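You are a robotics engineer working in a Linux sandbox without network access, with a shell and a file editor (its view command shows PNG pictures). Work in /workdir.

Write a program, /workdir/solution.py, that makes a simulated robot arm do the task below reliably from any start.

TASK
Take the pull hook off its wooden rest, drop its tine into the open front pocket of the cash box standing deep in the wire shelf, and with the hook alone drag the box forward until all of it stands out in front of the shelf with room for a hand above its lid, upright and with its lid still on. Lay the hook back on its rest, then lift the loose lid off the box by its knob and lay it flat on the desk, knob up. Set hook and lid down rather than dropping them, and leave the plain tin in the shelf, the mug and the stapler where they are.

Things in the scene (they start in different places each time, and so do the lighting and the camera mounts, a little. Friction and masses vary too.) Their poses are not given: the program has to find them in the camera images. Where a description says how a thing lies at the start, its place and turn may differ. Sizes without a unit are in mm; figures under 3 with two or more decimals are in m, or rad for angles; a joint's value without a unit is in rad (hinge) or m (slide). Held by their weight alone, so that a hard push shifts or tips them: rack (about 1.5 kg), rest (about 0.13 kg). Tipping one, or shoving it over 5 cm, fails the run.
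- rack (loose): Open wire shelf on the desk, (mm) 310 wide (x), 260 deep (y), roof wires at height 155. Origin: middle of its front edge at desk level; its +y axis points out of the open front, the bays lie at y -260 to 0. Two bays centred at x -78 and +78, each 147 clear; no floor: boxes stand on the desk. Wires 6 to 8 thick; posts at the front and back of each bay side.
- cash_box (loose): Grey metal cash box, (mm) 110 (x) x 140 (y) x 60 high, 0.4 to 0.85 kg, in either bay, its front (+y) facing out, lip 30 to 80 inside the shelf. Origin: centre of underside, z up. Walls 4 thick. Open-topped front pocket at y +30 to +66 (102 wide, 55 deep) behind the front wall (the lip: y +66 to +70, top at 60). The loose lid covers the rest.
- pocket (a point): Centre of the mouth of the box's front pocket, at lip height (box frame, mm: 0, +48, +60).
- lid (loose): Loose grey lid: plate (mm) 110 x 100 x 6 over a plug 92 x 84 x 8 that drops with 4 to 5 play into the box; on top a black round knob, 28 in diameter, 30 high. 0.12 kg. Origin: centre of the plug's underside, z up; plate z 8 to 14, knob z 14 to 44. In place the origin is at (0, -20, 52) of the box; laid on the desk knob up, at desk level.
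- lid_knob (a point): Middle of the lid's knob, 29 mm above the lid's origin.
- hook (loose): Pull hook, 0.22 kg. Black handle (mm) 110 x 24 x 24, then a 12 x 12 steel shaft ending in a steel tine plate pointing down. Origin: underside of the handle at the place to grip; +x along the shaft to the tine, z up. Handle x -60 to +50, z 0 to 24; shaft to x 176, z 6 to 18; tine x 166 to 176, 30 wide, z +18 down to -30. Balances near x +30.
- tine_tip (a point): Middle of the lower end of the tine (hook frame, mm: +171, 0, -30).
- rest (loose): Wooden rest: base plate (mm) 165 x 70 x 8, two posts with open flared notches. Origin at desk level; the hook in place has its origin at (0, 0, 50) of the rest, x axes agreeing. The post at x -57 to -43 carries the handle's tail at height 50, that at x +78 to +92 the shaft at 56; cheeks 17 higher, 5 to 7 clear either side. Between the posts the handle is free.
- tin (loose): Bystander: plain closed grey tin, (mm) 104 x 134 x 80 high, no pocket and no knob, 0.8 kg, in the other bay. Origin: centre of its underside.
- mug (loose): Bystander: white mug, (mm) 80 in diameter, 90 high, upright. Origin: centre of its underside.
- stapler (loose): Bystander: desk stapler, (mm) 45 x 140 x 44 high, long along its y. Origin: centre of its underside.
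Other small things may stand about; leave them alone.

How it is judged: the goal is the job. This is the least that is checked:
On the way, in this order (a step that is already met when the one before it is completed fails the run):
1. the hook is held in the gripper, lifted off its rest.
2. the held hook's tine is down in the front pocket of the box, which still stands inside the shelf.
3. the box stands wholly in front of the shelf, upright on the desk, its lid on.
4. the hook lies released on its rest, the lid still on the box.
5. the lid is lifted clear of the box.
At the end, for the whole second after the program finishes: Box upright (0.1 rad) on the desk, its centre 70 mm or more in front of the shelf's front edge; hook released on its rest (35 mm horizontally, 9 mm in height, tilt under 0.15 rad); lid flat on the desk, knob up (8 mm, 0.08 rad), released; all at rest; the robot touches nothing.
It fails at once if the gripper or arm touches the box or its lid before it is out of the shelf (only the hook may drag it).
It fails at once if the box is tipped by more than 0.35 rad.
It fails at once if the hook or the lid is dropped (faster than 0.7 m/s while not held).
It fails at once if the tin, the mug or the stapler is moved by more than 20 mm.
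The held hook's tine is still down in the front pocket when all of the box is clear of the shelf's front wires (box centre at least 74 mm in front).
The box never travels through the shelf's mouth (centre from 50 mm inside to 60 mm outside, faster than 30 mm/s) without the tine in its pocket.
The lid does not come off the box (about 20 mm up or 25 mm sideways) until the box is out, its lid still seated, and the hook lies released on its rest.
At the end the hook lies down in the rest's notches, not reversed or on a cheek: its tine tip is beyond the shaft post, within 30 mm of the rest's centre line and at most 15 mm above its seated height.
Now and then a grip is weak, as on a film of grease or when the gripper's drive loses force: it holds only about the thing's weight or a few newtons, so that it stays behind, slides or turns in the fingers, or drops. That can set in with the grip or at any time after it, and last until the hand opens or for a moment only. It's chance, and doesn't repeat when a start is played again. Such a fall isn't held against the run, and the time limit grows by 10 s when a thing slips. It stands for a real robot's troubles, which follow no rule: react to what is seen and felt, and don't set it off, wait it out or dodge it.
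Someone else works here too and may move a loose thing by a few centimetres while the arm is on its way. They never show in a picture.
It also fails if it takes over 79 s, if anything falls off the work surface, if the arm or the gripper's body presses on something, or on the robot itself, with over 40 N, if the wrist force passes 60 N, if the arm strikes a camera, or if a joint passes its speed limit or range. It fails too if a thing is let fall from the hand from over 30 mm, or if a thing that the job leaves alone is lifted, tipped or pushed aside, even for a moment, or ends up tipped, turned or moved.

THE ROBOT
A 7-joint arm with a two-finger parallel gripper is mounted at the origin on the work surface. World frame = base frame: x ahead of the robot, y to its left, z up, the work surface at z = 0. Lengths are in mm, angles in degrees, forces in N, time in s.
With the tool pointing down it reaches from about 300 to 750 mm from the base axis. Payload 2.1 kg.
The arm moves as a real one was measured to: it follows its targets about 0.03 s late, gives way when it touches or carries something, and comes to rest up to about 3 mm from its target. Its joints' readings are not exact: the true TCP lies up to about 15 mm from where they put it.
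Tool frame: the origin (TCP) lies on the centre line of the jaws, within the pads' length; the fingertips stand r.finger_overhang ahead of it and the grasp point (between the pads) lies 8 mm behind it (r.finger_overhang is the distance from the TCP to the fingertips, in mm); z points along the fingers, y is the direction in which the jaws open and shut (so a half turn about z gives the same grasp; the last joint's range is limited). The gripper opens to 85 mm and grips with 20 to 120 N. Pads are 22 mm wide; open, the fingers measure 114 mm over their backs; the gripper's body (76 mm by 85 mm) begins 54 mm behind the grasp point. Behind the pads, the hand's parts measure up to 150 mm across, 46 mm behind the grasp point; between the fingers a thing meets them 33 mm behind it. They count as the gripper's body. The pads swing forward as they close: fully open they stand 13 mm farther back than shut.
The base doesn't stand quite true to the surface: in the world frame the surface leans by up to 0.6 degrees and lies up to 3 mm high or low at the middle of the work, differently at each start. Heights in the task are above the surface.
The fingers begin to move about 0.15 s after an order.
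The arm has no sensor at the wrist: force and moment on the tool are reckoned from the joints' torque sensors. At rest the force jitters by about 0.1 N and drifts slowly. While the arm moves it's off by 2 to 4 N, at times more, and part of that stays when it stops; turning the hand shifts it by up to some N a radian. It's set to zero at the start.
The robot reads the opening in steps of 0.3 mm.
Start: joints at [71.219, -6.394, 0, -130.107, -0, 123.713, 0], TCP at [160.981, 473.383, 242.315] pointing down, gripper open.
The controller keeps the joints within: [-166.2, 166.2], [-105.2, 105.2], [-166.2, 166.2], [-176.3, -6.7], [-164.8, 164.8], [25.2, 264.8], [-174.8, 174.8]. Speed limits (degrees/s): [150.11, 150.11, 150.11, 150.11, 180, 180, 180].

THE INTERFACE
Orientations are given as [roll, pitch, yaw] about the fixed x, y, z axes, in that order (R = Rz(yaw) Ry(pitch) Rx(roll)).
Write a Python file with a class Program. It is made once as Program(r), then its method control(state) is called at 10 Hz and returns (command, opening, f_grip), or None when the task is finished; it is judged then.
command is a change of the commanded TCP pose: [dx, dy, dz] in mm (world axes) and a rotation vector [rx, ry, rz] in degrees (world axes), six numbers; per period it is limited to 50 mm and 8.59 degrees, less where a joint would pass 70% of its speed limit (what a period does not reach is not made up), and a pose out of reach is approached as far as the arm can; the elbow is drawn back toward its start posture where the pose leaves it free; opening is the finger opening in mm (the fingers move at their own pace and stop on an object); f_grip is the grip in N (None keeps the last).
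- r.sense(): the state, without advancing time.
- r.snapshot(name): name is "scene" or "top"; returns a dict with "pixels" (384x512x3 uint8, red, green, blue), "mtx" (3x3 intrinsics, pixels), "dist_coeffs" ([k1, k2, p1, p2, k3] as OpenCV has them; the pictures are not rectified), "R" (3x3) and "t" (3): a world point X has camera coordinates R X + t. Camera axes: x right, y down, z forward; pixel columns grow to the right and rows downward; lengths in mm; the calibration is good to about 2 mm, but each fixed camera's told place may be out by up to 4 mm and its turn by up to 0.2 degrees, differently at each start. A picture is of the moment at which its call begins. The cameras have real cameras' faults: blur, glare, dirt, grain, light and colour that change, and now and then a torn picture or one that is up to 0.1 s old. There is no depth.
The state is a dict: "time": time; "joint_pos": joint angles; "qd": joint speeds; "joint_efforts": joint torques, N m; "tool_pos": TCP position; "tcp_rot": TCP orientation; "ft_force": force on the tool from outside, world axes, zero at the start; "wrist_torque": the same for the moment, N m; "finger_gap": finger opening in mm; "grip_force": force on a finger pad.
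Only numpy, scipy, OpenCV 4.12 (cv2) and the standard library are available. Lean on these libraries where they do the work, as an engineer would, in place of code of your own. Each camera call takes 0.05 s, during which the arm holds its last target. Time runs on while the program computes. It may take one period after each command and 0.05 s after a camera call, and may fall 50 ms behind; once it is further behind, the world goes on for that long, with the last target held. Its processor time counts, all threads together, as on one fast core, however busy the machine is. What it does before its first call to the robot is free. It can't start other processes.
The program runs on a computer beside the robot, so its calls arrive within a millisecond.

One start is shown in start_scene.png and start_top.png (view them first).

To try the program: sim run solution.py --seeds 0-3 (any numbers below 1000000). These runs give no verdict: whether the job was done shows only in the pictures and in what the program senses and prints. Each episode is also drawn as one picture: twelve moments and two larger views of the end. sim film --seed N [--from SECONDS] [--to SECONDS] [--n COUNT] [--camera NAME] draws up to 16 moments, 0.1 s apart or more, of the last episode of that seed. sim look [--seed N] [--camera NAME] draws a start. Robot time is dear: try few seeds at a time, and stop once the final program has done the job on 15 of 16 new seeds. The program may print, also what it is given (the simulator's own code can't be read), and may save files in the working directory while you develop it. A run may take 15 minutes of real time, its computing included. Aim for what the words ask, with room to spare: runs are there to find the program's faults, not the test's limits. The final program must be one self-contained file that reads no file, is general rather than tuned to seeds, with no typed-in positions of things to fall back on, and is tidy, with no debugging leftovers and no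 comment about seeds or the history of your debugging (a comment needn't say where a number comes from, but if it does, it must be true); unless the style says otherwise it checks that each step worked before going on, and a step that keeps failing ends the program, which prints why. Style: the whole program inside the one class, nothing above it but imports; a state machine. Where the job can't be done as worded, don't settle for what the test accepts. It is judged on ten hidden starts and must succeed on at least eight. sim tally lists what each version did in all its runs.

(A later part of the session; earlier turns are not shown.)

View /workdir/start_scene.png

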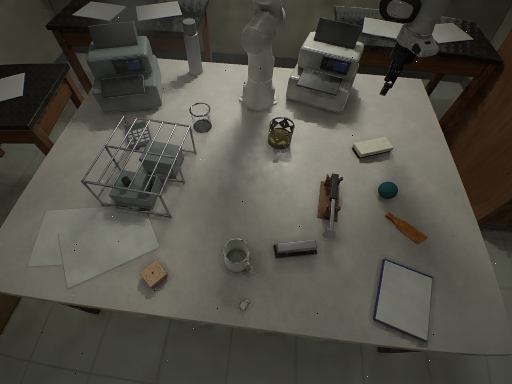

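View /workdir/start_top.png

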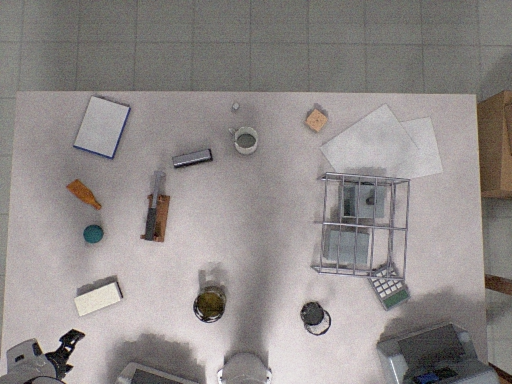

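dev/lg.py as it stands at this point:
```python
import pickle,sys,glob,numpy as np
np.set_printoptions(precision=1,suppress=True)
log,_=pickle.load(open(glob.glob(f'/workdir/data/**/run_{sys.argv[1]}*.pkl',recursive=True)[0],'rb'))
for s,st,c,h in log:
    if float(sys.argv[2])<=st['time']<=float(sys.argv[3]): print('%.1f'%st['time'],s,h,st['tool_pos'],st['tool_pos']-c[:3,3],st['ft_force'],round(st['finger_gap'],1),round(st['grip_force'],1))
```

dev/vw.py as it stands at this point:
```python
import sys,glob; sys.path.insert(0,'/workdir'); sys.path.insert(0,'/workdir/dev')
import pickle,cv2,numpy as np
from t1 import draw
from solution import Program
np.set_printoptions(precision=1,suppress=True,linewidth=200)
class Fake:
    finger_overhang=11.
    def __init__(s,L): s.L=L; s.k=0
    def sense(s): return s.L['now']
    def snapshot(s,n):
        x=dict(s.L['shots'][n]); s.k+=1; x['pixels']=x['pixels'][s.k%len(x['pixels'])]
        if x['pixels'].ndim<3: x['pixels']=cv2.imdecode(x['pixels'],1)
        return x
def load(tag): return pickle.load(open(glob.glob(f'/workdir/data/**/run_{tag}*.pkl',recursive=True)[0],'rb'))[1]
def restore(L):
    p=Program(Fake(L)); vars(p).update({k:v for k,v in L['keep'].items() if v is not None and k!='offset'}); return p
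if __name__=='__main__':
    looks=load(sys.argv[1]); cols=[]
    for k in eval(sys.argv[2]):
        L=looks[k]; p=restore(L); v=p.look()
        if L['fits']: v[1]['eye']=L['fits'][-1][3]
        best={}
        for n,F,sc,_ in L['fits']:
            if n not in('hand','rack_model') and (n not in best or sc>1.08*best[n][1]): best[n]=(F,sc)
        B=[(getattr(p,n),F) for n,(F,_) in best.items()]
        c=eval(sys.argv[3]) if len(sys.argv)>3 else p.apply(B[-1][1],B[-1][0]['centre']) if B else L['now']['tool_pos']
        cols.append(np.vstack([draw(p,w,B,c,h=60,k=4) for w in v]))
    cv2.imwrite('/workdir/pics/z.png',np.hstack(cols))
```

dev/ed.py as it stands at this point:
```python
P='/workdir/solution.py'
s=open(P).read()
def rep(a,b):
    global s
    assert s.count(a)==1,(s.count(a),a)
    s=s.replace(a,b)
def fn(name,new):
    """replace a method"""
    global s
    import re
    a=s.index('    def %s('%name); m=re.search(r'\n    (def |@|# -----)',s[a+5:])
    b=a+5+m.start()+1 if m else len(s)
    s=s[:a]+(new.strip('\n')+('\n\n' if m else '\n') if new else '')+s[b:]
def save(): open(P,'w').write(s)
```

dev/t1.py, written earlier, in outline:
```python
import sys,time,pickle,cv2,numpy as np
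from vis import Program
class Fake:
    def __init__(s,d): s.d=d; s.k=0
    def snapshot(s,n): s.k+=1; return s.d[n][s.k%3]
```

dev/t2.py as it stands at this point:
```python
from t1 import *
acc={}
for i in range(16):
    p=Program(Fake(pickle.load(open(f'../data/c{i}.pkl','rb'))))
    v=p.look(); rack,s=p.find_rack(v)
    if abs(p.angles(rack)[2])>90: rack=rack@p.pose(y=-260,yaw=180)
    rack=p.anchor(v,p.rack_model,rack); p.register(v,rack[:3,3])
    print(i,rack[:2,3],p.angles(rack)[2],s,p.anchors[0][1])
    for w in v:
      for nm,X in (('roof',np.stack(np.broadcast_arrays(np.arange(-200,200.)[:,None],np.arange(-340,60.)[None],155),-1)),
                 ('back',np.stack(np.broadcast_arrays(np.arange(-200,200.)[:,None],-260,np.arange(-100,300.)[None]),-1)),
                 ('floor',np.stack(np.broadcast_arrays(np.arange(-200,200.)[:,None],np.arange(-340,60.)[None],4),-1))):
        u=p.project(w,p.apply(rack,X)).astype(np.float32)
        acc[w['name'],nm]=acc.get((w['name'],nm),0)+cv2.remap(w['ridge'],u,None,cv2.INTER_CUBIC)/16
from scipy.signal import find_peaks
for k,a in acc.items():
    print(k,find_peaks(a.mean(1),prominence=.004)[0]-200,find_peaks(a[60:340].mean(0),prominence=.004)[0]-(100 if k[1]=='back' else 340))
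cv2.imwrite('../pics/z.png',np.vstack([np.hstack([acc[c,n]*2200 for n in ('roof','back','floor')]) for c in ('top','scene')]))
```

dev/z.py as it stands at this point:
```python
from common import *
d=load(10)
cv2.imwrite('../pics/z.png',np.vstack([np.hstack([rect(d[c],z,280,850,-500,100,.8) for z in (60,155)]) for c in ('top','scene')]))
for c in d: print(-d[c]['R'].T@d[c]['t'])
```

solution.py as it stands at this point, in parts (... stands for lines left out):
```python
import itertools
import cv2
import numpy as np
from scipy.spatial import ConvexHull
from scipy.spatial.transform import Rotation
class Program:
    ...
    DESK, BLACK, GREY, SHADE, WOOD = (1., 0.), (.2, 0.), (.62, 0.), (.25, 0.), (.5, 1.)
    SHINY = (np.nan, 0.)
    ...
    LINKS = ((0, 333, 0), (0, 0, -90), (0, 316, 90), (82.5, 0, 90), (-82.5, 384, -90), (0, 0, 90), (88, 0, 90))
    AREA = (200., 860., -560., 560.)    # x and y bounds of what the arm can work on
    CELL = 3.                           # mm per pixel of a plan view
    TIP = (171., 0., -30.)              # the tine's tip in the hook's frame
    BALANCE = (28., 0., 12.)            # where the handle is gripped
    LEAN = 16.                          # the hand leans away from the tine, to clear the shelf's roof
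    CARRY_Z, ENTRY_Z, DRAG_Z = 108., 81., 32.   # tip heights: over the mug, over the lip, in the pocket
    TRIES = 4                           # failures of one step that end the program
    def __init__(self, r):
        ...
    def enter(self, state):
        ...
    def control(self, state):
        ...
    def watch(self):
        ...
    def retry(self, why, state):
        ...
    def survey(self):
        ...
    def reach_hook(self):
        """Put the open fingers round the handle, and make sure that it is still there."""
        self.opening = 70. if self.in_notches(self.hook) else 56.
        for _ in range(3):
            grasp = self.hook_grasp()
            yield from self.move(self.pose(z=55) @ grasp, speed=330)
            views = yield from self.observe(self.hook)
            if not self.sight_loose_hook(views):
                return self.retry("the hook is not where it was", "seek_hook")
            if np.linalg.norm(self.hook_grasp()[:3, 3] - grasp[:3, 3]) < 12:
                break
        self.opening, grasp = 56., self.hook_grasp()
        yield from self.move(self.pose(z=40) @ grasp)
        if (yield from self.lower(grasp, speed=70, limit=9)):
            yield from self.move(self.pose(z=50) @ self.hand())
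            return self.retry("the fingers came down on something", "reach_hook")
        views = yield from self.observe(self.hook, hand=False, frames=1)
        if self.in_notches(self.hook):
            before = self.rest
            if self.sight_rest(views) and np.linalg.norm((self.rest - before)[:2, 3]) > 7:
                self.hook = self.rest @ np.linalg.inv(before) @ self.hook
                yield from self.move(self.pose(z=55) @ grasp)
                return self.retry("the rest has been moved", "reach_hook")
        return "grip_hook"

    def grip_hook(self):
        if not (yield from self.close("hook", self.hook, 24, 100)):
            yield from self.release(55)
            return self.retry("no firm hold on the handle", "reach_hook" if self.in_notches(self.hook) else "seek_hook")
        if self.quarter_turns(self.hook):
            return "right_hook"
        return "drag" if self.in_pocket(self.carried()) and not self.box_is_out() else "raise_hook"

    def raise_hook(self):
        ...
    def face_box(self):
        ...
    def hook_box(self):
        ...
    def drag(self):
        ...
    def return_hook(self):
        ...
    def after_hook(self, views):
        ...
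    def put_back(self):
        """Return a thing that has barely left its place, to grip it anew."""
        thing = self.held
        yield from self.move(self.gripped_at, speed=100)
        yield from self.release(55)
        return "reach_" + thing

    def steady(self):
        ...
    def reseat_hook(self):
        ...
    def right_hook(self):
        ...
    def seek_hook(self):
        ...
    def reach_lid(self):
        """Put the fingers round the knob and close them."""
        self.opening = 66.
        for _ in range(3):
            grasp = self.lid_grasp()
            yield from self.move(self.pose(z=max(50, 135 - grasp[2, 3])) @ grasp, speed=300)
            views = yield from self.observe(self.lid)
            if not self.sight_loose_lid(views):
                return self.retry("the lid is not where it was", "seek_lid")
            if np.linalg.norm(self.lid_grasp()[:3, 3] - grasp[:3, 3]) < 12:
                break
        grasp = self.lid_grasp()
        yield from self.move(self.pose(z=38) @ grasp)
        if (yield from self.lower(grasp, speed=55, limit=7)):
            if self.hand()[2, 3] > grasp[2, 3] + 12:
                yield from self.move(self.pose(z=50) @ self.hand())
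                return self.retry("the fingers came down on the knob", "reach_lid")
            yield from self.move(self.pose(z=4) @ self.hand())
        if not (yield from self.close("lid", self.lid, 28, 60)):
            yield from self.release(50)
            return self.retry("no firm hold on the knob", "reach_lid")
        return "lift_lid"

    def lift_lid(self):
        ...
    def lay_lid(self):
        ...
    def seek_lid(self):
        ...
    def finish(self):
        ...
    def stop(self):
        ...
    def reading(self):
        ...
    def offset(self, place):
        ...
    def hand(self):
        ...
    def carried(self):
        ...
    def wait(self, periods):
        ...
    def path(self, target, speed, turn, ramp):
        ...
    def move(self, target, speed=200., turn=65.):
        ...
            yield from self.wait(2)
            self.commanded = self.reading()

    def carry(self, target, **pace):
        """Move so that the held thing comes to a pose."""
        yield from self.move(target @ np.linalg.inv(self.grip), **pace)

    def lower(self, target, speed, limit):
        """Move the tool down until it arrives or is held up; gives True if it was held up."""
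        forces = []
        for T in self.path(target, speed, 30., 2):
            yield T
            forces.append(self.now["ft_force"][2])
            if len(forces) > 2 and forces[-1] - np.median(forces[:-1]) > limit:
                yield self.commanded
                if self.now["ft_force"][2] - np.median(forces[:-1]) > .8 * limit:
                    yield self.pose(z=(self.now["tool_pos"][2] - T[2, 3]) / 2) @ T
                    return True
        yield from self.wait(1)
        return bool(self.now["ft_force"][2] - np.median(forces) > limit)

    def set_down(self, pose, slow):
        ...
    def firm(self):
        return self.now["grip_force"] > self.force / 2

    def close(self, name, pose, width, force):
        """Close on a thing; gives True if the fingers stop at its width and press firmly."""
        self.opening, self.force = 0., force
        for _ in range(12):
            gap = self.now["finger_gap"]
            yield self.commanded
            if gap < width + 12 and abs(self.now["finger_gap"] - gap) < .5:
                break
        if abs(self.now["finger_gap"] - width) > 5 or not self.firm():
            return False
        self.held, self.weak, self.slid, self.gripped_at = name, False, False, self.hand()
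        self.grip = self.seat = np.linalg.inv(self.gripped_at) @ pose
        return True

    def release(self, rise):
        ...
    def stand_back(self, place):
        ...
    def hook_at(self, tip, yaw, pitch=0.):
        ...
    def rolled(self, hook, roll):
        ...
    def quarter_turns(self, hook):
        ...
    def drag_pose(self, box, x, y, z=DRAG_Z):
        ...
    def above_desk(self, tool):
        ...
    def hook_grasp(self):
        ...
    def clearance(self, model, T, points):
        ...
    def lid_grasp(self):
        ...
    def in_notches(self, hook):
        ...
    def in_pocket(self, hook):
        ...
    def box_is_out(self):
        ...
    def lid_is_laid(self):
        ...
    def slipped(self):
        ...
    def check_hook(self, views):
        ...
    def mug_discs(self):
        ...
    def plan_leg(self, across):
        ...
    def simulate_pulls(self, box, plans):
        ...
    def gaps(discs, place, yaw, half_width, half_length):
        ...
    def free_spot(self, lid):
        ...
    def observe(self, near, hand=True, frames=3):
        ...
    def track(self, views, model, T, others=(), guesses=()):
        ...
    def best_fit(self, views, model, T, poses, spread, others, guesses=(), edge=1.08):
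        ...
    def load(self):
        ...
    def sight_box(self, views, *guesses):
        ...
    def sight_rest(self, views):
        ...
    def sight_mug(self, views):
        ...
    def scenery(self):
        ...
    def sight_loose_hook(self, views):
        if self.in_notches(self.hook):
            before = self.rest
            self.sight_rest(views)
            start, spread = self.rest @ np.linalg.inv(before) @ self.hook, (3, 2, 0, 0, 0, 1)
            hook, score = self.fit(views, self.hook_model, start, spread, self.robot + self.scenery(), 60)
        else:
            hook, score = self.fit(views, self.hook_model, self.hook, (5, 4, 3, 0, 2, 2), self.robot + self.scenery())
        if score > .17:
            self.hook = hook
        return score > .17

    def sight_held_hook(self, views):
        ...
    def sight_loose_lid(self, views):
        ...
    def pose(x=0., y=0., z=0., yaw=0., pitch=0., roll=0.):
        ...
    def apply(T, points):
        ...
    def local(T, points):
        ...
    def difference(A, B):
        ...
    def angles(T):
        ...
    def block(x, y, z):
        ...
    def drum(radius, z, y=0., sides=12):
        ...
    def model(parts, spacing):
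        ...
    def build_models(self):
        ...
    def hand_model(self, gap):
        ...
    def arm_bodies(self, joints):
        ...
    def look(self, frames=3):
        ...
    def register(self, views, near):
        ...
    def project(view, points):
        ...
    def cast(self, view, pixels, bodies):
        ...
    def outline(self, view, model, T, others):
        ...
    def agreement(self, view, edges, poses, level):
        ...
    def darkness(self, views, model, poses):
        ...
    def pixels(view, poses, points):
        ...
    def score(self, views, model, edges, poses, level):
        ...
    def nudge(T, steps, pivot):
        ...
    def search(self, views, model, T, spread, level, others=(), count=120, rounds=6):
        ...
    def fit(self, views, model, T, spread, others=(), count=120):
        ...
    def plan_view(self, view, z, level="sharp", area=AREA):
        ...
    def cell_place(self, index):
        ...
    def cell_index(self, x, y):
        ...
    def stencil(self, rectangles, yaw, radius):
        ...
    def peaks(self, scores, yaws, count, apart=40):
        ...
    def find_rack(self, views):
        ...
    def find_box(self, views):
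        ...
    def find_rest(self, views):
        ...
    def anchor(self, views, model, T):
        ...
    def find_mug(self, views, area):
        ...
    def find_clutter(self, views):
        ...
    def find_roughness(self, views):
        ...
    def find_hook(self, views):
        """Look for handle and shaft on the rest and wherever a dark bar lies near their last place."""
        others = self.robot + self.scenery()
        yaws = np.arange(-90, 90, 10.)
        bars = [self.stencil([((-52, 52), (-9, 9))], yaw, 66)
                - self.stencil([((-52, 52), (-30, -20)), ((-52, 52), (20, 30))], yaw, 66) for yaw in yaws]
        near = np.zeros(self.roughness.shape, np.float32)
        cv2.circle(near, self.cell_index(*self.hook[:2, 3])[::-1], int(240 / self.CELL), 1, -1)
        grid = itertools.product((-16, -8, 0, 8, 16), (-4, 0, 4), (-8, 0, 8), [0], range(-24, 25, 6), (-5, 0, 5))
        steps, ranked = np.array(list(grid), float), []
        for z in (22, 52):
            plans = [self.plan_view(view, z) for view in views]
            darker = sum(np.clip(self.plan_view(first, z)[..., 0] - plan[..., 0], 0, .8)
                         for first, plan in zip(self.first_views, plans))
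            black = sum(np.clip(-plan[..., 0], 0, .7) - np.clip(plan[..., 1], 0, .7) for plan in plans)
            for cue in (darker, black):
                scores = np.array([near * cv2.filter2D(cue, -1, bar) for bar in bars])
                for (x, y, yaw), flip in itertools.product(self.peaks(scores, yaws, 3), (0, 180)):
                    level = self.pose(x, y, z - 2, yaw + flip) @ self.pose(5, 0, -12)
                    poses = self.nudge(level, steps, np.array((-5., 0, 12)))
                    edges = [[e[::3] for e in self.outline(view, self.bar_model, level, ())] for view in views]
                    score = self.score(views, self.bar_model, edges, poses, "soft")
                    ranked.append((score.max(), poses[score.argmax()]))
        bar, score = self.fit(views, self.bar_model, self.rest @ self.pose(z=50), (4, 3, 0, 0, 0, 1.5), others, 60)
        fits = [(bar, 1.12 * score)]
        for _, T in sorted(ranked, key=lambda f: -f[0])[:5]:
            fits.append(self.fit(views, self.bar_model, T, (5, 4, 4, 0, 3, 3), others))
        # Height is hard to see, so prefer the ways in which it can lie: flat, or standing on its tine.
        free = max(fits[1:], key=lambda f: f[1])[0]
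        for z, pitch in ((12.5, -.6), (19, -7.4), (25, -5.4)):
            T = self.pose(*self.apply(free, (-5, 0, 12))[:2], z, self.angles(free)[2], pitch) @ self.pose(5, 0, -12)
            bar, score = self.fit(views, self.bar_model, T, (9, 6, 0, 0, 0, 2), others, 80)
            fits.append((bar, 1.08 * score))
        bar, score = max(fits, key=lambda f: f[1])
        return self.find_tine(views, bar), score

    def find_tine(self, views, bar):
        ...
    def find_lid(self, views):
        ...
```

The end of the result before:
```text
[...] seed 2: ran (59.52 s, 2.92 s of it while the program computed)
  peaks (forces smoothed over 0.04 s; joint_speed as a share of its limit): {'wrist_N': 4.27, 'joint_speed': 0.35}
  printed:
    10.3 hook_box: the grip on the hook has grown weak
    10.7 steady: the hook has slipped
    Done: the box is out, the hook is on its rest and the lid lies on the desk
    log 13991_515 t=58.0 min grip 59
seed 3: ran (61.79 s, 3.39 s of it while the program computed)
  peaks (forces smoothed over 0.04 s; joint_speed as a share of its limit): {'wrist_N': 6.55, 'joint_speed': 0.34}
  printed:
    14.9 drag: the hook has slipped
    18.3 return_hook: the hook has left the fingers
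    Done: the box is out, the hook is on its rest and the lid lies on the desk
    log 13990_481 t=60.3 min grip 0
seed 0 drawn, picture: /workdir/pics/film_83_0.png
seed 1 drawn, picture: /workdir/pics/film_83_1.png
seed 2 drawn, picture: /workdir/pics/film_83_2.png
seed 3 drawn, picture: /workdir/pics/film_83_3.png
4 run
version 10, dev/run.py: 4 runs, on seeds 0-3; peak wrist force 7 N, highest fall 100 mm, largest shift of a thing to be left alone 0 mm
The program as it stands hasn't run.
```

```bash
cd /workdir; grep -B12 -A3 "slipped" data/run_13990*.txt | cut -c1-140; echo; grep -A70 "steady" data/run_13989*.txt | grep -v -E "hook_model     0.[01]|bar_model|rest_model" | cut -c1-140; python3 dev/lg.py 13990 12.5 15; python3 dev/vw.py 13990 '[5,6,7]'
```

View /workdir/pics/z.png

```text
    box_model      0.42 [ 610.1 -376.7   -0.    -0.     0.    -3. ] d [ 0.6  0.2  0.  -0.   0.  -1. ] 
    hook_model     0.42 [ 605.6 -153.4  106.5   -0.1    0.3  -89.7] d [-0.6  1.  -2.8 -0.3  0.  -0.9] 
    hook_model     0.39 [ 604.6 -154.3  103.1   -0.1    3.7  -89.5] d [-1.6 -1.3 -0.2 -0.9  0.  -0.7] 
  lower False short by -1.7 Fz [-2.7 -3.2 -3.9 -4.2 -5.3 -4.7 -3.7 -2.7 -3.8 -3.7 -2.6 -2.4] thing z 100.8
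12.4 ==> drag
  leg from [  81.1 -143.3   -0.    -0.     0.    -3.9] across -1 to ('[ 82.4 -63.3   0.    0.    0.   -2.7]', -1, -1) mug [252.9 221.4  -0. 
  look 6 t=14.9
    box_model      0.17 [ 603.6 -293.5    0.     0.     0.    -3.3] d [-6.5  3.3 -0.  -0.   0.  -1.6] 
    box_model      0.15 [ 597.5 -299.8    0.    -0.     0.   -10.5] d [ 1.6 -3.7 -0.  -0.  -0.   1.2] 
    box_model      0.46 [ 609.4 -377.     0.    -0.     0.    -1.9] d [-0.7 -5.3  0.  -0.  -0.   1. ] 
    hook_model     0.31 [617.2 -83.1 100.6   0.1  13.8 -91.5] d [  0.6   0.7 -13.2  -4.3   0.3  -0.6] 
    hook_model     0.39 [615.7 -86.2  96.6   0.2   5.4 -91. ] d [-1.  -2.  -3.  -0.8  0.  -0.2] 
!!! the hook has slipped
14.9 ==> raise_hook
17.0 ==> return_hook
!!! the hook has left the fingers

15.8 ==> steady
  look 7 t=16.2
    box_model      0.25 [ 628.9 -111.9   -0.     0.     0.     2.2] d [-3.2 17.7 -0.   0.   0.  -2.7] 
    box_model      0.58 [627.8 -96.8   0.   -0.    0.    4.8] d [-1.8  2.9  0.  -0.   0.   0. ] 
    hook_model     0.47 [609.  117.1 110.8  -0.2  17.2 -85.1] d [-2.1 -3.4 -1.6  0.  -0.   0.1] 
    hook_model     0.36 [610.3 119.3 109.2  -0.3  25.9 -85.5] d [-0.6 -5.1 -2.6 -3.3 -0.2 -0.1] 
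!!! the hook has slipped
16.2 ==> reseat_hook
  lower False short by -3.4 Fz [-0.7 -1.1 -0.8 -1.2 -1.5 -4.1 -2.4 -1.7 -2.6 -2.3 -1.9 -3.5] thing z 16.4
17.9 ==> seek_hook
  look 8 t=21.8
    box_model      0.58 [628.  -96.7   0.   -0.    0.    5.2] d [ 0.2  0.1 -0.   0.   0.   0.4] 
21.8 ==> reach_hook
  look 9 t=24.6
    hand           0.54 [ 610.2  100.4   73.3 -179.9  -21.3  -85. ] d [-1.1  0.5 -1.9 -0.   0.  -0. ] off [-7.3  4.4 -7.1]
    hook_model     0.42 [607.8 128.8  13.1  -0.1  -6.2 -83.9] d [ 0.   0.1 -0.6 -0.8  0.   0.9] 
  lower False short by -2.0 Fz [-0.1  0.7  1.1 -3.2 -0.8  2.7  0.1 -2.9  0.   0.6 -0.1 -0.1] 
  look 10 t=26.0
26.0 ==> grip_hook
26.5 ==> drag
  leg from [78.4 11.5  0.  -0.   0.  -0.8] across 3 to ('[80.1 91.5  0.   0.   0.   0.7]', 3, 3) mug [208.1  89.6   0.   -0.   -0.   25.9]
  look 11 t=30.3
    box_model      0.62 [621.2 -28.1   0.   -0.    0.    6.2] d [  0.  -11.1   0.    0.   -0.   -0.6] 
    box_model      0.13 [629.2 -90.1  -0.    0.    0.   10.6] d [ 1.6  1.6 -0.   0.   0.   5.2] 
    hook_model     0.40 [598.  195.  110.9  -0.1  15.9 -83.5] d [-0.2 -0.6 -1.3 -2.1 -0.2 -0.3] 
    hook_model     0.45 [595.4 194.5 107.8   0.1   9.3 -82.5] d [-3.  -0.4 -0.4 -0.7 -0.2  0.6] 
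!!! the hook has slipped
30.3 ==> reseat_hook
  lower False short by -3.2 Fz [-1.2 -2.5 -0.8 -1.4 -3.  -0.5 -2.3 -2.1 -1.7 -0.5 -2.9 -2.5] thing z 16.6
32.0 ==> seek_hook
  look 12 t=35.9
    box_model      0.66 [621.6 -28.6   0.   -0.   -0.    6.5] d [ 0.4 -0.5  0.  -0.  -0.   0.3] 
35.9 ==> reach_hook
  look 13 t=38.7
    hand           0.57 [ 601.4  170.7   77.5 -179.9  -25.9  -83.3] d [ 0.  -0.6 -0.6 -0.   0.   0. ] off [-6.6  3.5 -6.9]
    hook_model     0.42 [597.1 197.7  13.2  -0.1 -14.4 -82.9] d [-0.2  0.2  0.7  0.1  0.1  0.3] 
  lower False short by -2.0 Fz [-1.8  0.1  0.7 -1.8  1.1  0.8 -0.7 -0.1  0.6  0.4 -2.  -1.9] 
  look 14 t=40.0
40.0 ==> grip_hook
40.5 ==> drag
  leg from [79.3 79.9  0.  -0.  -0.   0.4] across 3 to ('[ 79.8 114.9   0.    0.    0.    0.9]', 3, 3) mug [208.1  89.6   0.   -0.   -0.   2
  look 15 t=43.8
    box_model      0.64 [616.4   4.6   0.   -0.    0.    6.5] d [-2.1 -1.6  0.  -0.  -0.  -0.5] 
    box_model      0.28 [618.3 -11.   -0.    0.    0.    7.7] d [-2.9 12.6 -0.   0.  -0.   1.1] 
    hook_model     0.47 [592.8 217.6 110.8  -0.1  17.9 -83.1] d [-1.5 -0.3 -1.5 -0.1 -0.   0. ] 
43.8 ==> raise_hook
45.7 ==> return_hook
  look 16 t=48.1
    hand           0.48 [ 446.2  407.3  141.4 -180.   -11.4    6.7] d [-1.1  1.1 -0.6 -0.   0.   0. ] off [-3.   2.3 -6.1]
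    hook_model     0.37 [415.  404.9 137.1  -0.2   1.3   5.7] d [-3.4  2.5 -0.3 -0.1  1.1 -1. ] 
12.5 drag hook [ 617.7 -188.7  109.3] [-0.5  1.  -0.4] [-1.9 -1.9 -3.9] 23.0 72.0
12.6 drag hook [ 617.3 -187.1  107.3] [-1.2  1.7  0.7] [-1.3 -4.1 -3.4] 23.0 72.0
12.7 drag hook [ 616.6 -187.3  103.3] [-2.1  0.5 -0.1] [-2.1 -2.8 -3.7] 23.0 72.0
12.8 drag hook [ 616.9 -187.5  100.3] [-1.9 -0.2 -1.5] [-2.1 -2.  -2.1] 23.0 72.0
12.9 drag hook [ 617.7 -186.8  100.1] [-1.1  0.5 -1.8] [-1.2 -2.9 -4.2] 23.0 72.0
13.0 drag hook [ 618.4 -186.   100.4] [-0.4  1.3 -1.5] [-2.  -2.5 -4.5] 23.0 72.0
13.1 drag hook [ 618.4 -186.   100.3] [-0.5  1.3 -1.6] [-2.5 -2.5 -4.3] 23.0 72.0
13.2 drag hook [ 618.4 -185.6  100.2] [-0.4 -0.2 -2.1] [-2.3 -4.  -4.4] 23.0 72.0
13.3 drag hook [ 619.2 -183.   100.4] [ 0.3 -1.4 -2.6] [-2.6 -4.3 -5.6] 23.0 70.8
13.4 drag hook [ 619.6 -178.3  101.6] [ 0.7 -2.5 -2.6] [-2.7 -4.5 -4.1] 23.0 66.8
13.5 drag hook [ 619.6 -171.   103.3] [ 0.6 -2.9 -2.4] [-1.4 -4.5 -4.4] 23.0 60.2
13.6 drag hook [ 619.6 -162.1  105.1] [ 0.6 -1.7 -2.2] [-0.6 -3.6 -3.4] 23.0 57.1
13.7 drag hook [ 619.8 -153.8  106.6] [ 0.7 -1.  -2.2] [-3.5 -4.3 -3.1] 22.7 69.8
13.8 drag hook [ 619.8 -146.6  108. ] [ 0.7 -1.5 -2.3] [-1.1 -4.4 -4.7] 22.7 70.6
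13.9 drag hook [ 619.8 -139.2  109.5] [ 0.7 -1.7 -2.4] [-1.9 -3.  -4. ] 22.7 70.6
14.0 drag hook [ 619.9 -131.3  111.1] [ 0.7 -1.5 -2.3] [-2.4 -3.7 -4.3] 22.7 70.6
14.1 drag hook [ 620.  -123.5  112.7] [ 0.7 -1.4 -2.2] [-3.  -4.  -3.7] 22.7 70.6
14.2 drag hook [ 620.  -116.9  114.1] [ 0.7 -0.5 -2. ] [-2.3 -4.  -4.9] 22.7 70.6
14.3 drag hook [ 620.  -112.6  115. ] [ 0.6 -0.1 -1.9] [-0.8 -3.5 -4. ] 22.7 70.6
14.4 drag hook [ 620.  -110.5  115.4] [ 0.6  0.2 -1.9] [-1.5 -5.2 -4.7] 22.7 70.6
14.5 drag hook [ 619.9 -110.   115.4] [ 0.6  0.6 -1.8] [-2.6 -3.2 -4.7] 22.7 70.6
14.6 drag hook [ 619.8 -110.4  115.4] [ 0.5  0.2 -1.9] [-4.  -3.5 -5.5] 22.7 70.6
```

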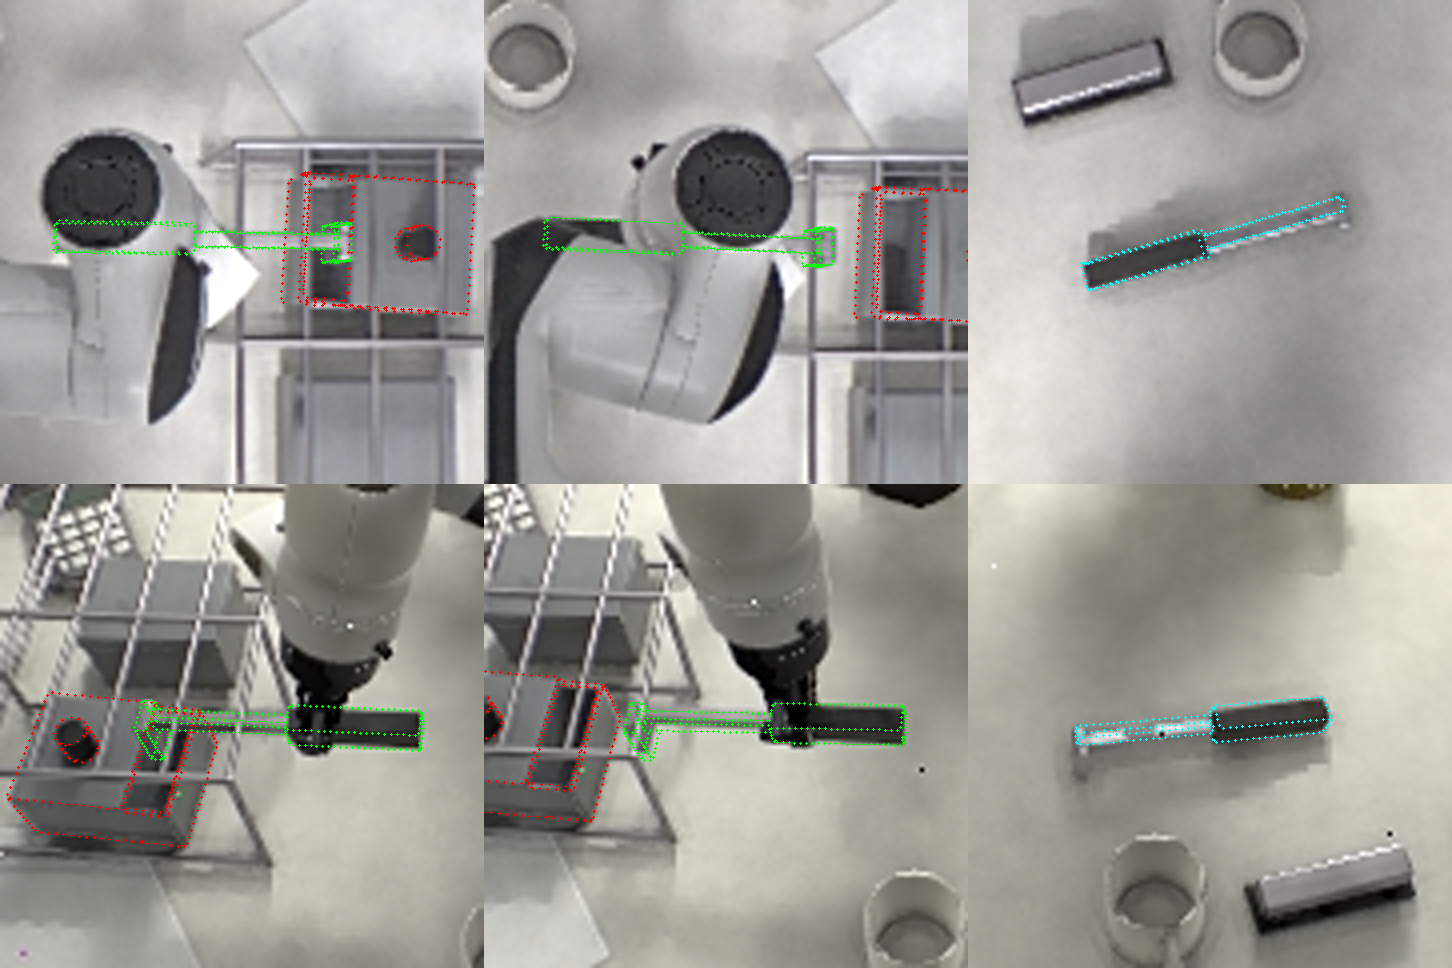

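```bash
cd /workdir; python3 - <<'E'
import pickle,glob,numpy as np
for f in sorted(glob.glob('data/**/run_*.pkl',recursive=True)):
    try: log,_=pickle.load(open(f,'rb'))
    except Exception: continue
    last=None;o=[]
    for s,st,c,h in log:
        g=round(st['grip_force']) if h else None
        if g is not None and (last is None or abs(g-last)>3): o.append('%s@%.1f:%d'%(s[:6],st['time'],g))
        if g is None or last is None or abs(g-last)>3: last=g
    print(f[-16:],*o)
E
grep bar_model data/run_13990*.txt data/run_13989*.txt| cut -c1-120
```

```text
un_26838_423.pkl raise_@4.9:98 drag@15.8:0 drag@24.7:98 lift_l@43.6:59
un_26840_460.pkl raise_@5.1:98 face_b@7.8:0 right_@16.7:100
un_26841_515.pkl raise_@5.3:98 lift_l@33.1:22 lift_l@37.1:59 lay_li@38.6:0
un_26843_481.pkl raise_@5.2:98 return@23.1:0
un_12305_400.pkl raise_@5.0:98 lift_l@47.1:59
un_12306_377.pkl raise_@4.9:98 lift_l@47.5:59
un_15995_345.pkl raise_@4.8:98 lift_l@33.4:59
un_15996_503.pkl raise_@5.1:98 lift_l@35.5:59
un_15997_406.pkl raise_@4.9:98 lift_l@32.7:59
run_2235_425.pkl raise_@5.0:98 lift_l@32.7:99
un_26492_391.pkl raise_@5.0:98 lift_l@33.5:98
un_26493_431.pkl raise_@5.0:98 lift_l@32.6:98 lay_li@36.9:105 lay_li@37.0:99
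un_26494_423.pkl raise_@5.1:98 lift_l@33.8:98 lay_li@38.0:105 lay_li@38.1:99
un_26495_392.pkl raise_@4.8:98 lift_l@32.9:16 lift_l@33.0:7 lift_l@33.3:0
run_7568_460.pkl raise_@5.1:97 lift_l@32.0:98
run_7569_423.pkl raise_@4.9:98 lift_l@33.9:98
run_7570_515.pkl raise_@5.3:98 lift_l@32.8:99
run_7573_481.pkl raise_@5.2:98 raise_@5.3:19 raise_@5.4:11 raise_@5.5:0
/run_788_377.pkl raise_@4.9:98
un_13988_460.pkl raise_@5.2:97 face_b@8.0:0 raise_@16.2:98 lift_l@42.5:59
un_13989_423.pkl raise_@4.9:98 drag@26.6:98 reseat@30.5:41 drag@40.6:98 lift_l@57.9:59
un_13990_481.pkl raise_@5.2:98 raise_@5.4:76 raise_@5.5:72 drag@13.4:67 drag@13.5:60 drag@13.7:70 return@17.8:0 raise_@26.0:99 lift_l@52.9:59
un_13991_515.pkl raise_@5.3:98 raise_@23.0:98 lift_l@50.8:59
data/run_13990_481.txt:    bar_model      0.16 [482.8 371.3  50.    0.    0.  -11.5] d [ 3.4  5.4  0.   0.  -0.   3.2] 
data/run_13990_481.txt:    bar_model      0.45 [589.2  78.   12.5   0.8 -13.7 -73.5] d [-0.3 -0.1 -4.8 -1.4 -1.3 -3.4] 
data/run_13990_481.txt:    bar_model      0.45 [589.2  78.1  12.6   0.8 -13.8 -73.5] d [-0.3  0.  -4.7 -1.4 -1.3 -3.3] 
data/run_13990_481.txt:    bar_model      0.43 [589.8  78.   15.8  -0.1  -6.2 -73.7] d [ -0.7  -0.8 -14.2  -6.   -1.6   
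data/run_13990_481.txt:    bar_model      0.43 [589.8  78.1  15.6  -0.1  -6.2 -73.7] d [ -1.   -5.2 -14.4  -6.   -1.6   
data/run_13990_481.txt:    bar_model      0.39 [587.2  83.7   3.8   1.  -18.5 -73.2] d [  7.6 -16.    1.7  -0.1  -1.1  -
data/run_13990_481.txt:    bar_model      0.39 [588.   81.    0.5  -0.   -0.6 -72.6] d [-0.3  0.6 -0.  -0.   0.   1. ] 
data/run_13990_481.txt:    bar_model      0.44 [588.3  79.1   7.7  -0.   -7.4 -73.3] d [-0.4  0.1 -0.  -0.   0.   0.2] 
data/run_13990_481.txt:    bar_model      0.43 [589.1  78.5  13.6   0.   -5.4 -73.6] d [ 0.5 -1.   0.1  0.  -0.  -0.1] 
data/run_13989_423.txt:    bar_model      0.10 [422.6 400.2  50.    0.    0.    6.5] d [ 0.8 -0.5  0.   0.  -0.  -0.3] 
data/run_13989_423.txt:    bar_model      0.28 [631.1 -42.5  45.6  -1.9 -23.3   7.2] d [-6.3  3.9 -3.5 -0.8  0.6  1.6] 
data/run_13989_423.txt:    bar_model      0.28 [630.6 -42.5  46.2  -1.9 -22.5   7.2] d [-6.8  3.8 -2.9 -0.8  1.4  1.6] 
data/run_13989_423.txt:    bar_model      0.44 [607.  128.2  13.4  -0.6 -13.9 -84.8] d [-1.6 -0.5 -3.9 -1.9 -0.1  0.2] 
data/run_13989_423.txt:    bar_model      0.44 [606.8 128.3  13.5  -0.5 -13.9 -84.9] d [-1.7 -0.3 -3.8 -1.9 -0.2  0. ] 
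data/run_13989_423.txt:    bar_model      0.23 [634.9 -44.9  19.2  -2.2 -28.4   7.9] d [13.5  4.4  0.1 -0.5 -4.5  2.1] 
data/run_13989_423.txt:    bar_model      0.36 [607.6 131.4   0.5  -0.   -0.6 -84. ] d [ 0.8  0.6 -0.  -0.   0.   0.7] 
data/run_13989_423.txt:    bar_model      0.43 [607.1 128.3   7.9   0.   -7.4 -84.8] d [ 0.1 -1.1  0.1  0.  -0.  -0. ] 
data/run_13989_423.txt:    bar_model      0.43 [607.8 128.7  13.6   0.   -5.4 -84.8] d [ 0.9 -1.2  0.1  0.  -0.  -0.1] 
data/run_13989_423.txt:    bar_model      0.10 [422.7 400.4  50.    0.    0.    6.6] d [ 0.6 -0.3  0.  -0.  -0.  -0.2] 
data/run_13989_423.txt:    bar_model      0.22 [623.3  22.1  48.1   0.9 -22.4   0.2] d [-5.1  3.5 -1.   1.7  1.6 -4.4] 
data/run_13989_423.txt:    bar_model      0.22 [623.2  22.4  48.9   0.9 -21.9   0.1] d [-5.2  3.7 -0.1  1.7  2.1 -4.4] 
data/run_13989_423.txt:    bar_model      0.41 [598.2 195.8  14.7   0.2 -18.8 -80.6] d [-1.3 -0.2 -3.4 -0.8 -0.3 -0.6] 
data/run_13989_423.txt:    bar_model      0.44 [597.1 197.6  12.4  -0.9 -14.5 -83.2] d [-2.4 -0.1 -4.9 -2.6  0.1  1.7] 
data/run_13989_423.txt:    bar_model      0.19 [625.3  20.4  19.6  -0.3 -26.2   0.8] d [18.9  1.4  0.5 -0.3 -2.2  0.7] 
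data/run_13989_423.txt:    bar_model      0.35 [598.  201.3   0.5  -0.   -0.6 -82.2] d [ 1.   1.1 -0.  -0.   0.   0.9] 
data/run_13989_423.txt:    bar_model      0.41 [597.6 198.    7.9   0.1  -7.4 -84. ] d [ 0.5 -0.9  0.1  0.  -0.1 -0.8] 
data/run_13989_423.txt:    bar_model      0.40 [597.7 197.   13.7   0.1  -5.4 -84. ] d [ 0.7 -2.3  0.2  0.  -0.1 -0.8]
```

```bash
cd /workdir; mv data/run_* data/inj; cd dev; cat > e7.py <<'E'
from ed import *
rep('return self.now["grip_force"] > self.force / 2','return self.now["grip_force"] > .85 * self.force')
rep('''        # Height is hard to see, so prefer the ways in which it can lie: flat, or standing on its tine.
        free = max(fits[1:], key=lambda f: f[1])[0]
        for z, pitch in ((12.5, -.6), (19, -7.4), (25, -5.4)):
''','''        # Height is hard to see, so prefer the ways in which it can lie, as (handle's height, pitch):
        # with its shaft on the box's lip; else flat, on its tine, or on its tine and the rest's plate.
        free = max(fits[1:], key=lambda f: f[1])[0]
        x, y, _ = self.local(self.box, self.apply(free, self.TIP))
        ways = [(25.2, -14.3)] if abs(x) < 55 and 25 < y < 72 else [(12.5, -.6), (19, -7.4), (25, -5.4)]
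        for z, pitch in ways[:3 if np.linalg.norm((free - self.rest)[:2, 3]) < 130 else 2]:
''')
rep("fits.append((bar, 1.08 * score))","fits.append((bar, 1.1 * score))")
rep("self.hook, (5, 4, 3, 0, 2, 2), self.robot","self.hook, (4, 4, 0, 0, 0, 1.5), self.robot")
rep('''            yield from self.release(55)
            return self.retry("no firm hold on the handle", "reach_hook" if self.in_notches(self.hook) else "seek_hook")
''','''            empty = self.now["finger_gap"] < 15
            yield from self.release(55)
            return self.retry("no firm hold on the handle", "seek_hook" if empty else "reach_hook")
''')
rep('''            yield from self.release(50)
            return self.retry("no firm hold on the knob", "reach_lid")''','''            empty = self.now["finger_gap"] < 15
            yield from self.release(50)
            return self.retry("no firm hold on the knob", "seek_lid" if empty else "reach_lid")''')
rep('''        self.opening = 70. if self.in_notches(self.hook) else 56.
''','''        self.opening = 70.
        if not self.in_notches(self.hook):
            self.opening = 56.
            if self.hand()[2, 3] > 200:
                yield from self.move(self.pose(z=160) @ self.hook_grasp(), speed=330)
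''')
rep('''            if gap < width + 12 and abs(self.now["finger_gap"] - gap) < .5:
''','''            if gap < width + 12 and abs(self.now["finger_gap"] - gap) < .4:
''')
save()
w=open('wrap.txt').read()
w=w.replace("    def lower(s","""    def track(s,views,model,T,*a,**k):
        F,sc=Base.track(s,views,model,T,*a,**k)
        if np.linalg.norm((F-T)[:2,3])>12: print('%.1f'%s.now['time'],s.state,'SHIFT',[n for n,m in vars(s).items() if m is model],(F-T)[:2,3],'%.2f'%sc)
        return F,sc
    def lower(s""")
open('wrap.txt','w').write(w)
E
python3 e7.py; cat > t7.py <<'E'
from vw import *
import t1
ims=[]
for i in range(56):
    F=t1.Fake(pickle.load(open(f'../data/c{i}.pkl','rb'))); F.sense=lambda F=F:F.d['state']
    p=Program(F); p.control(F.sense()); p.control(F.sense()); v=p.first_views
    b=np.linalg.inv(p.rack)@p.box
    dark=np.maximum(*(cv2.erode(p.plan_view(w,20)[...,0],np.ones((3,3))) for w in v))
    X=p.apply(p.rack,[(b[0,3]+x,y,0) for x in range(-70,71,3) for y in range(30,200,3)])
    dm=min(dark[p.cell_index(*x[:2])] for x in X)
    n=len(p.plan_leg(0))
    p.box=p.rack@p.pose(b[0,3],115); lid=p.box@p.pose(0,-20,52); sp=p.free_spot(lid)
    print(i,'%.2f'%dm,n,p.mug is not None and p.mug[:2,3].round(),sp,end=' | ' if i%2==0 else '\n')
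    im=v[0]['rgb'][80:360,60:380,::-1].clip(0,255).astype(np.uint8).copy()
    for T,c,h in ((p.box,(0,255,0),70),(p.pose(*sp,0,p.angles(lid)[2]),(0,0,255),50)):
        cv2.polylines(im,[(p.project(v[0],p.apply(T,p.block((-55,55),(-h,h),(0,))[[0,1,3,2]]))-(60,80)).round().astype(np.int32)],True,c)
    ims.append(cv2.resize(im,(240,210),interpolation=cv2.INTER_AREA))
cv2.imwrite('../pics/z.png',np.vstack([np.hstack(ims[k*8:k*8+8]) for k in range(7)]))
E
python3 t7.py
```

View /workdir/pics/z.png

```text
0 -0.00 16 [754. -37.] [428.  19.] | 1 0.01 16 [749.  -5.] [443.  19.]
2 -0.03 16 [825. -76.] [464. -74.] | 3 -0.11 16 [776.  -9.] [437. -89.]
4 -0.12 6 [770.  -2.] [467.  67.] | 5 -0.05 16 [806. -64.] [494. 112.]
6 -0.01 16 [741. -85.] [ 380. -116.] | 7 -0.03 16 [797. -32.] [425.  52.]
8 -0.13 16 [752. -65.] [617.  94.] | 9 0.06 16 [795. -19.] [ 386. -167.]
10 -0.53 6 [749. -82.] [530.  -2.] | 11 -0.12 16 [753. -90.] [545.  79.]
12 -0.04 16 [787.   5.] [485.  22.] | 13 -0.03 16 [801. -66.] [473. -23.]
14 0.01 16 [772. -34.] [389. -86.] | 15 0.03 16 [809. -59.] [ 425. -143.]
16 -0.67 6 [785. -54.] [545.  43.] | 17 -0.19 16 [741. -16.] [560.  40.]
18 -0.21 16 [757. -13.] [554.  31.] | 19 0.02 16 [729. -60.] [ 380. -134.]
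20 -0.07 16 [766.  -5.] [530. 190.] | 21 0.08 16 [715. -83.] [560.  37.]
22 -0.05 16 [735. -11.] [281. 286.] | 23 -0.01 16 [757. -67.] [431. 103.]
24 -0.03 16 [783. -30.] [ 365. -188.] | 25 -0.04 16 [783. -33.] [440.  -5.]
26 -0.04 16 [804. -10.] [644. -50.] | 27 -0.08 16 [769.   1.] [473. -11.]
28 -0.05 16 [753.  13.] [383.  -2.] | 29 -0.01 16 [806. -34.] [ 431. -101.]
30 -0.08 16 [771.  -9.] [ 368. -164.] | 31 -0.62 6 [744. -55.] [503. -26.]
32 -0.19 6 [802.   0.] [536.  85.] | 33 -0.04 16 [759. -18.] [431. -65.]
34 -0.26 16 [742. -22.] [551.   7.] | 35 -0.04 16 [783.  -5.] [464.  16.]
36 -0.15 16 [824. -54.] [629. -65.] | 37 -0.05 16 [765. -50.] [437.  25.]
38 -0.03 16 [808. -80.] [ 374. -197.] | 39 -0.21 16 [735. -24.] [542.  85.]
40 -0.10 16 [764. -73.] [440. -77.] | 41 -0.01 16 [759. -27.] [428.  10.]
42 0.02 16 [773. -70.] [503.  16.] | 43 -0.12 16 [783. -34.] [566.  10.]
44 -0.02 16 [768. -36.] [539.  85.] | 45 -0.07 16 [848. -38.] [389.  -5.]
46 -0.21 6 [756. -70.] [482. -14.] | 47 -0.16 16 [780. -74.] [470. -38.]
48 -0.11 16 [769. -49.] [272. 280.] | 49 0.05 16 [767. -60.] [605. -17.]
50 -0.16 16 [755. -46.] [446. -44.] | 51 -0.13 6 [776. -33.] [491.  19.]
52 0.00 16 [803. -57.] [497.  34.] | 53 0.01 16 [820. -45.] [452.  31.]
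54 -0.09 16 [781. -51.] [443.  31.] | 55 -0.01 16 [748. -20.] [536. 130.]
```

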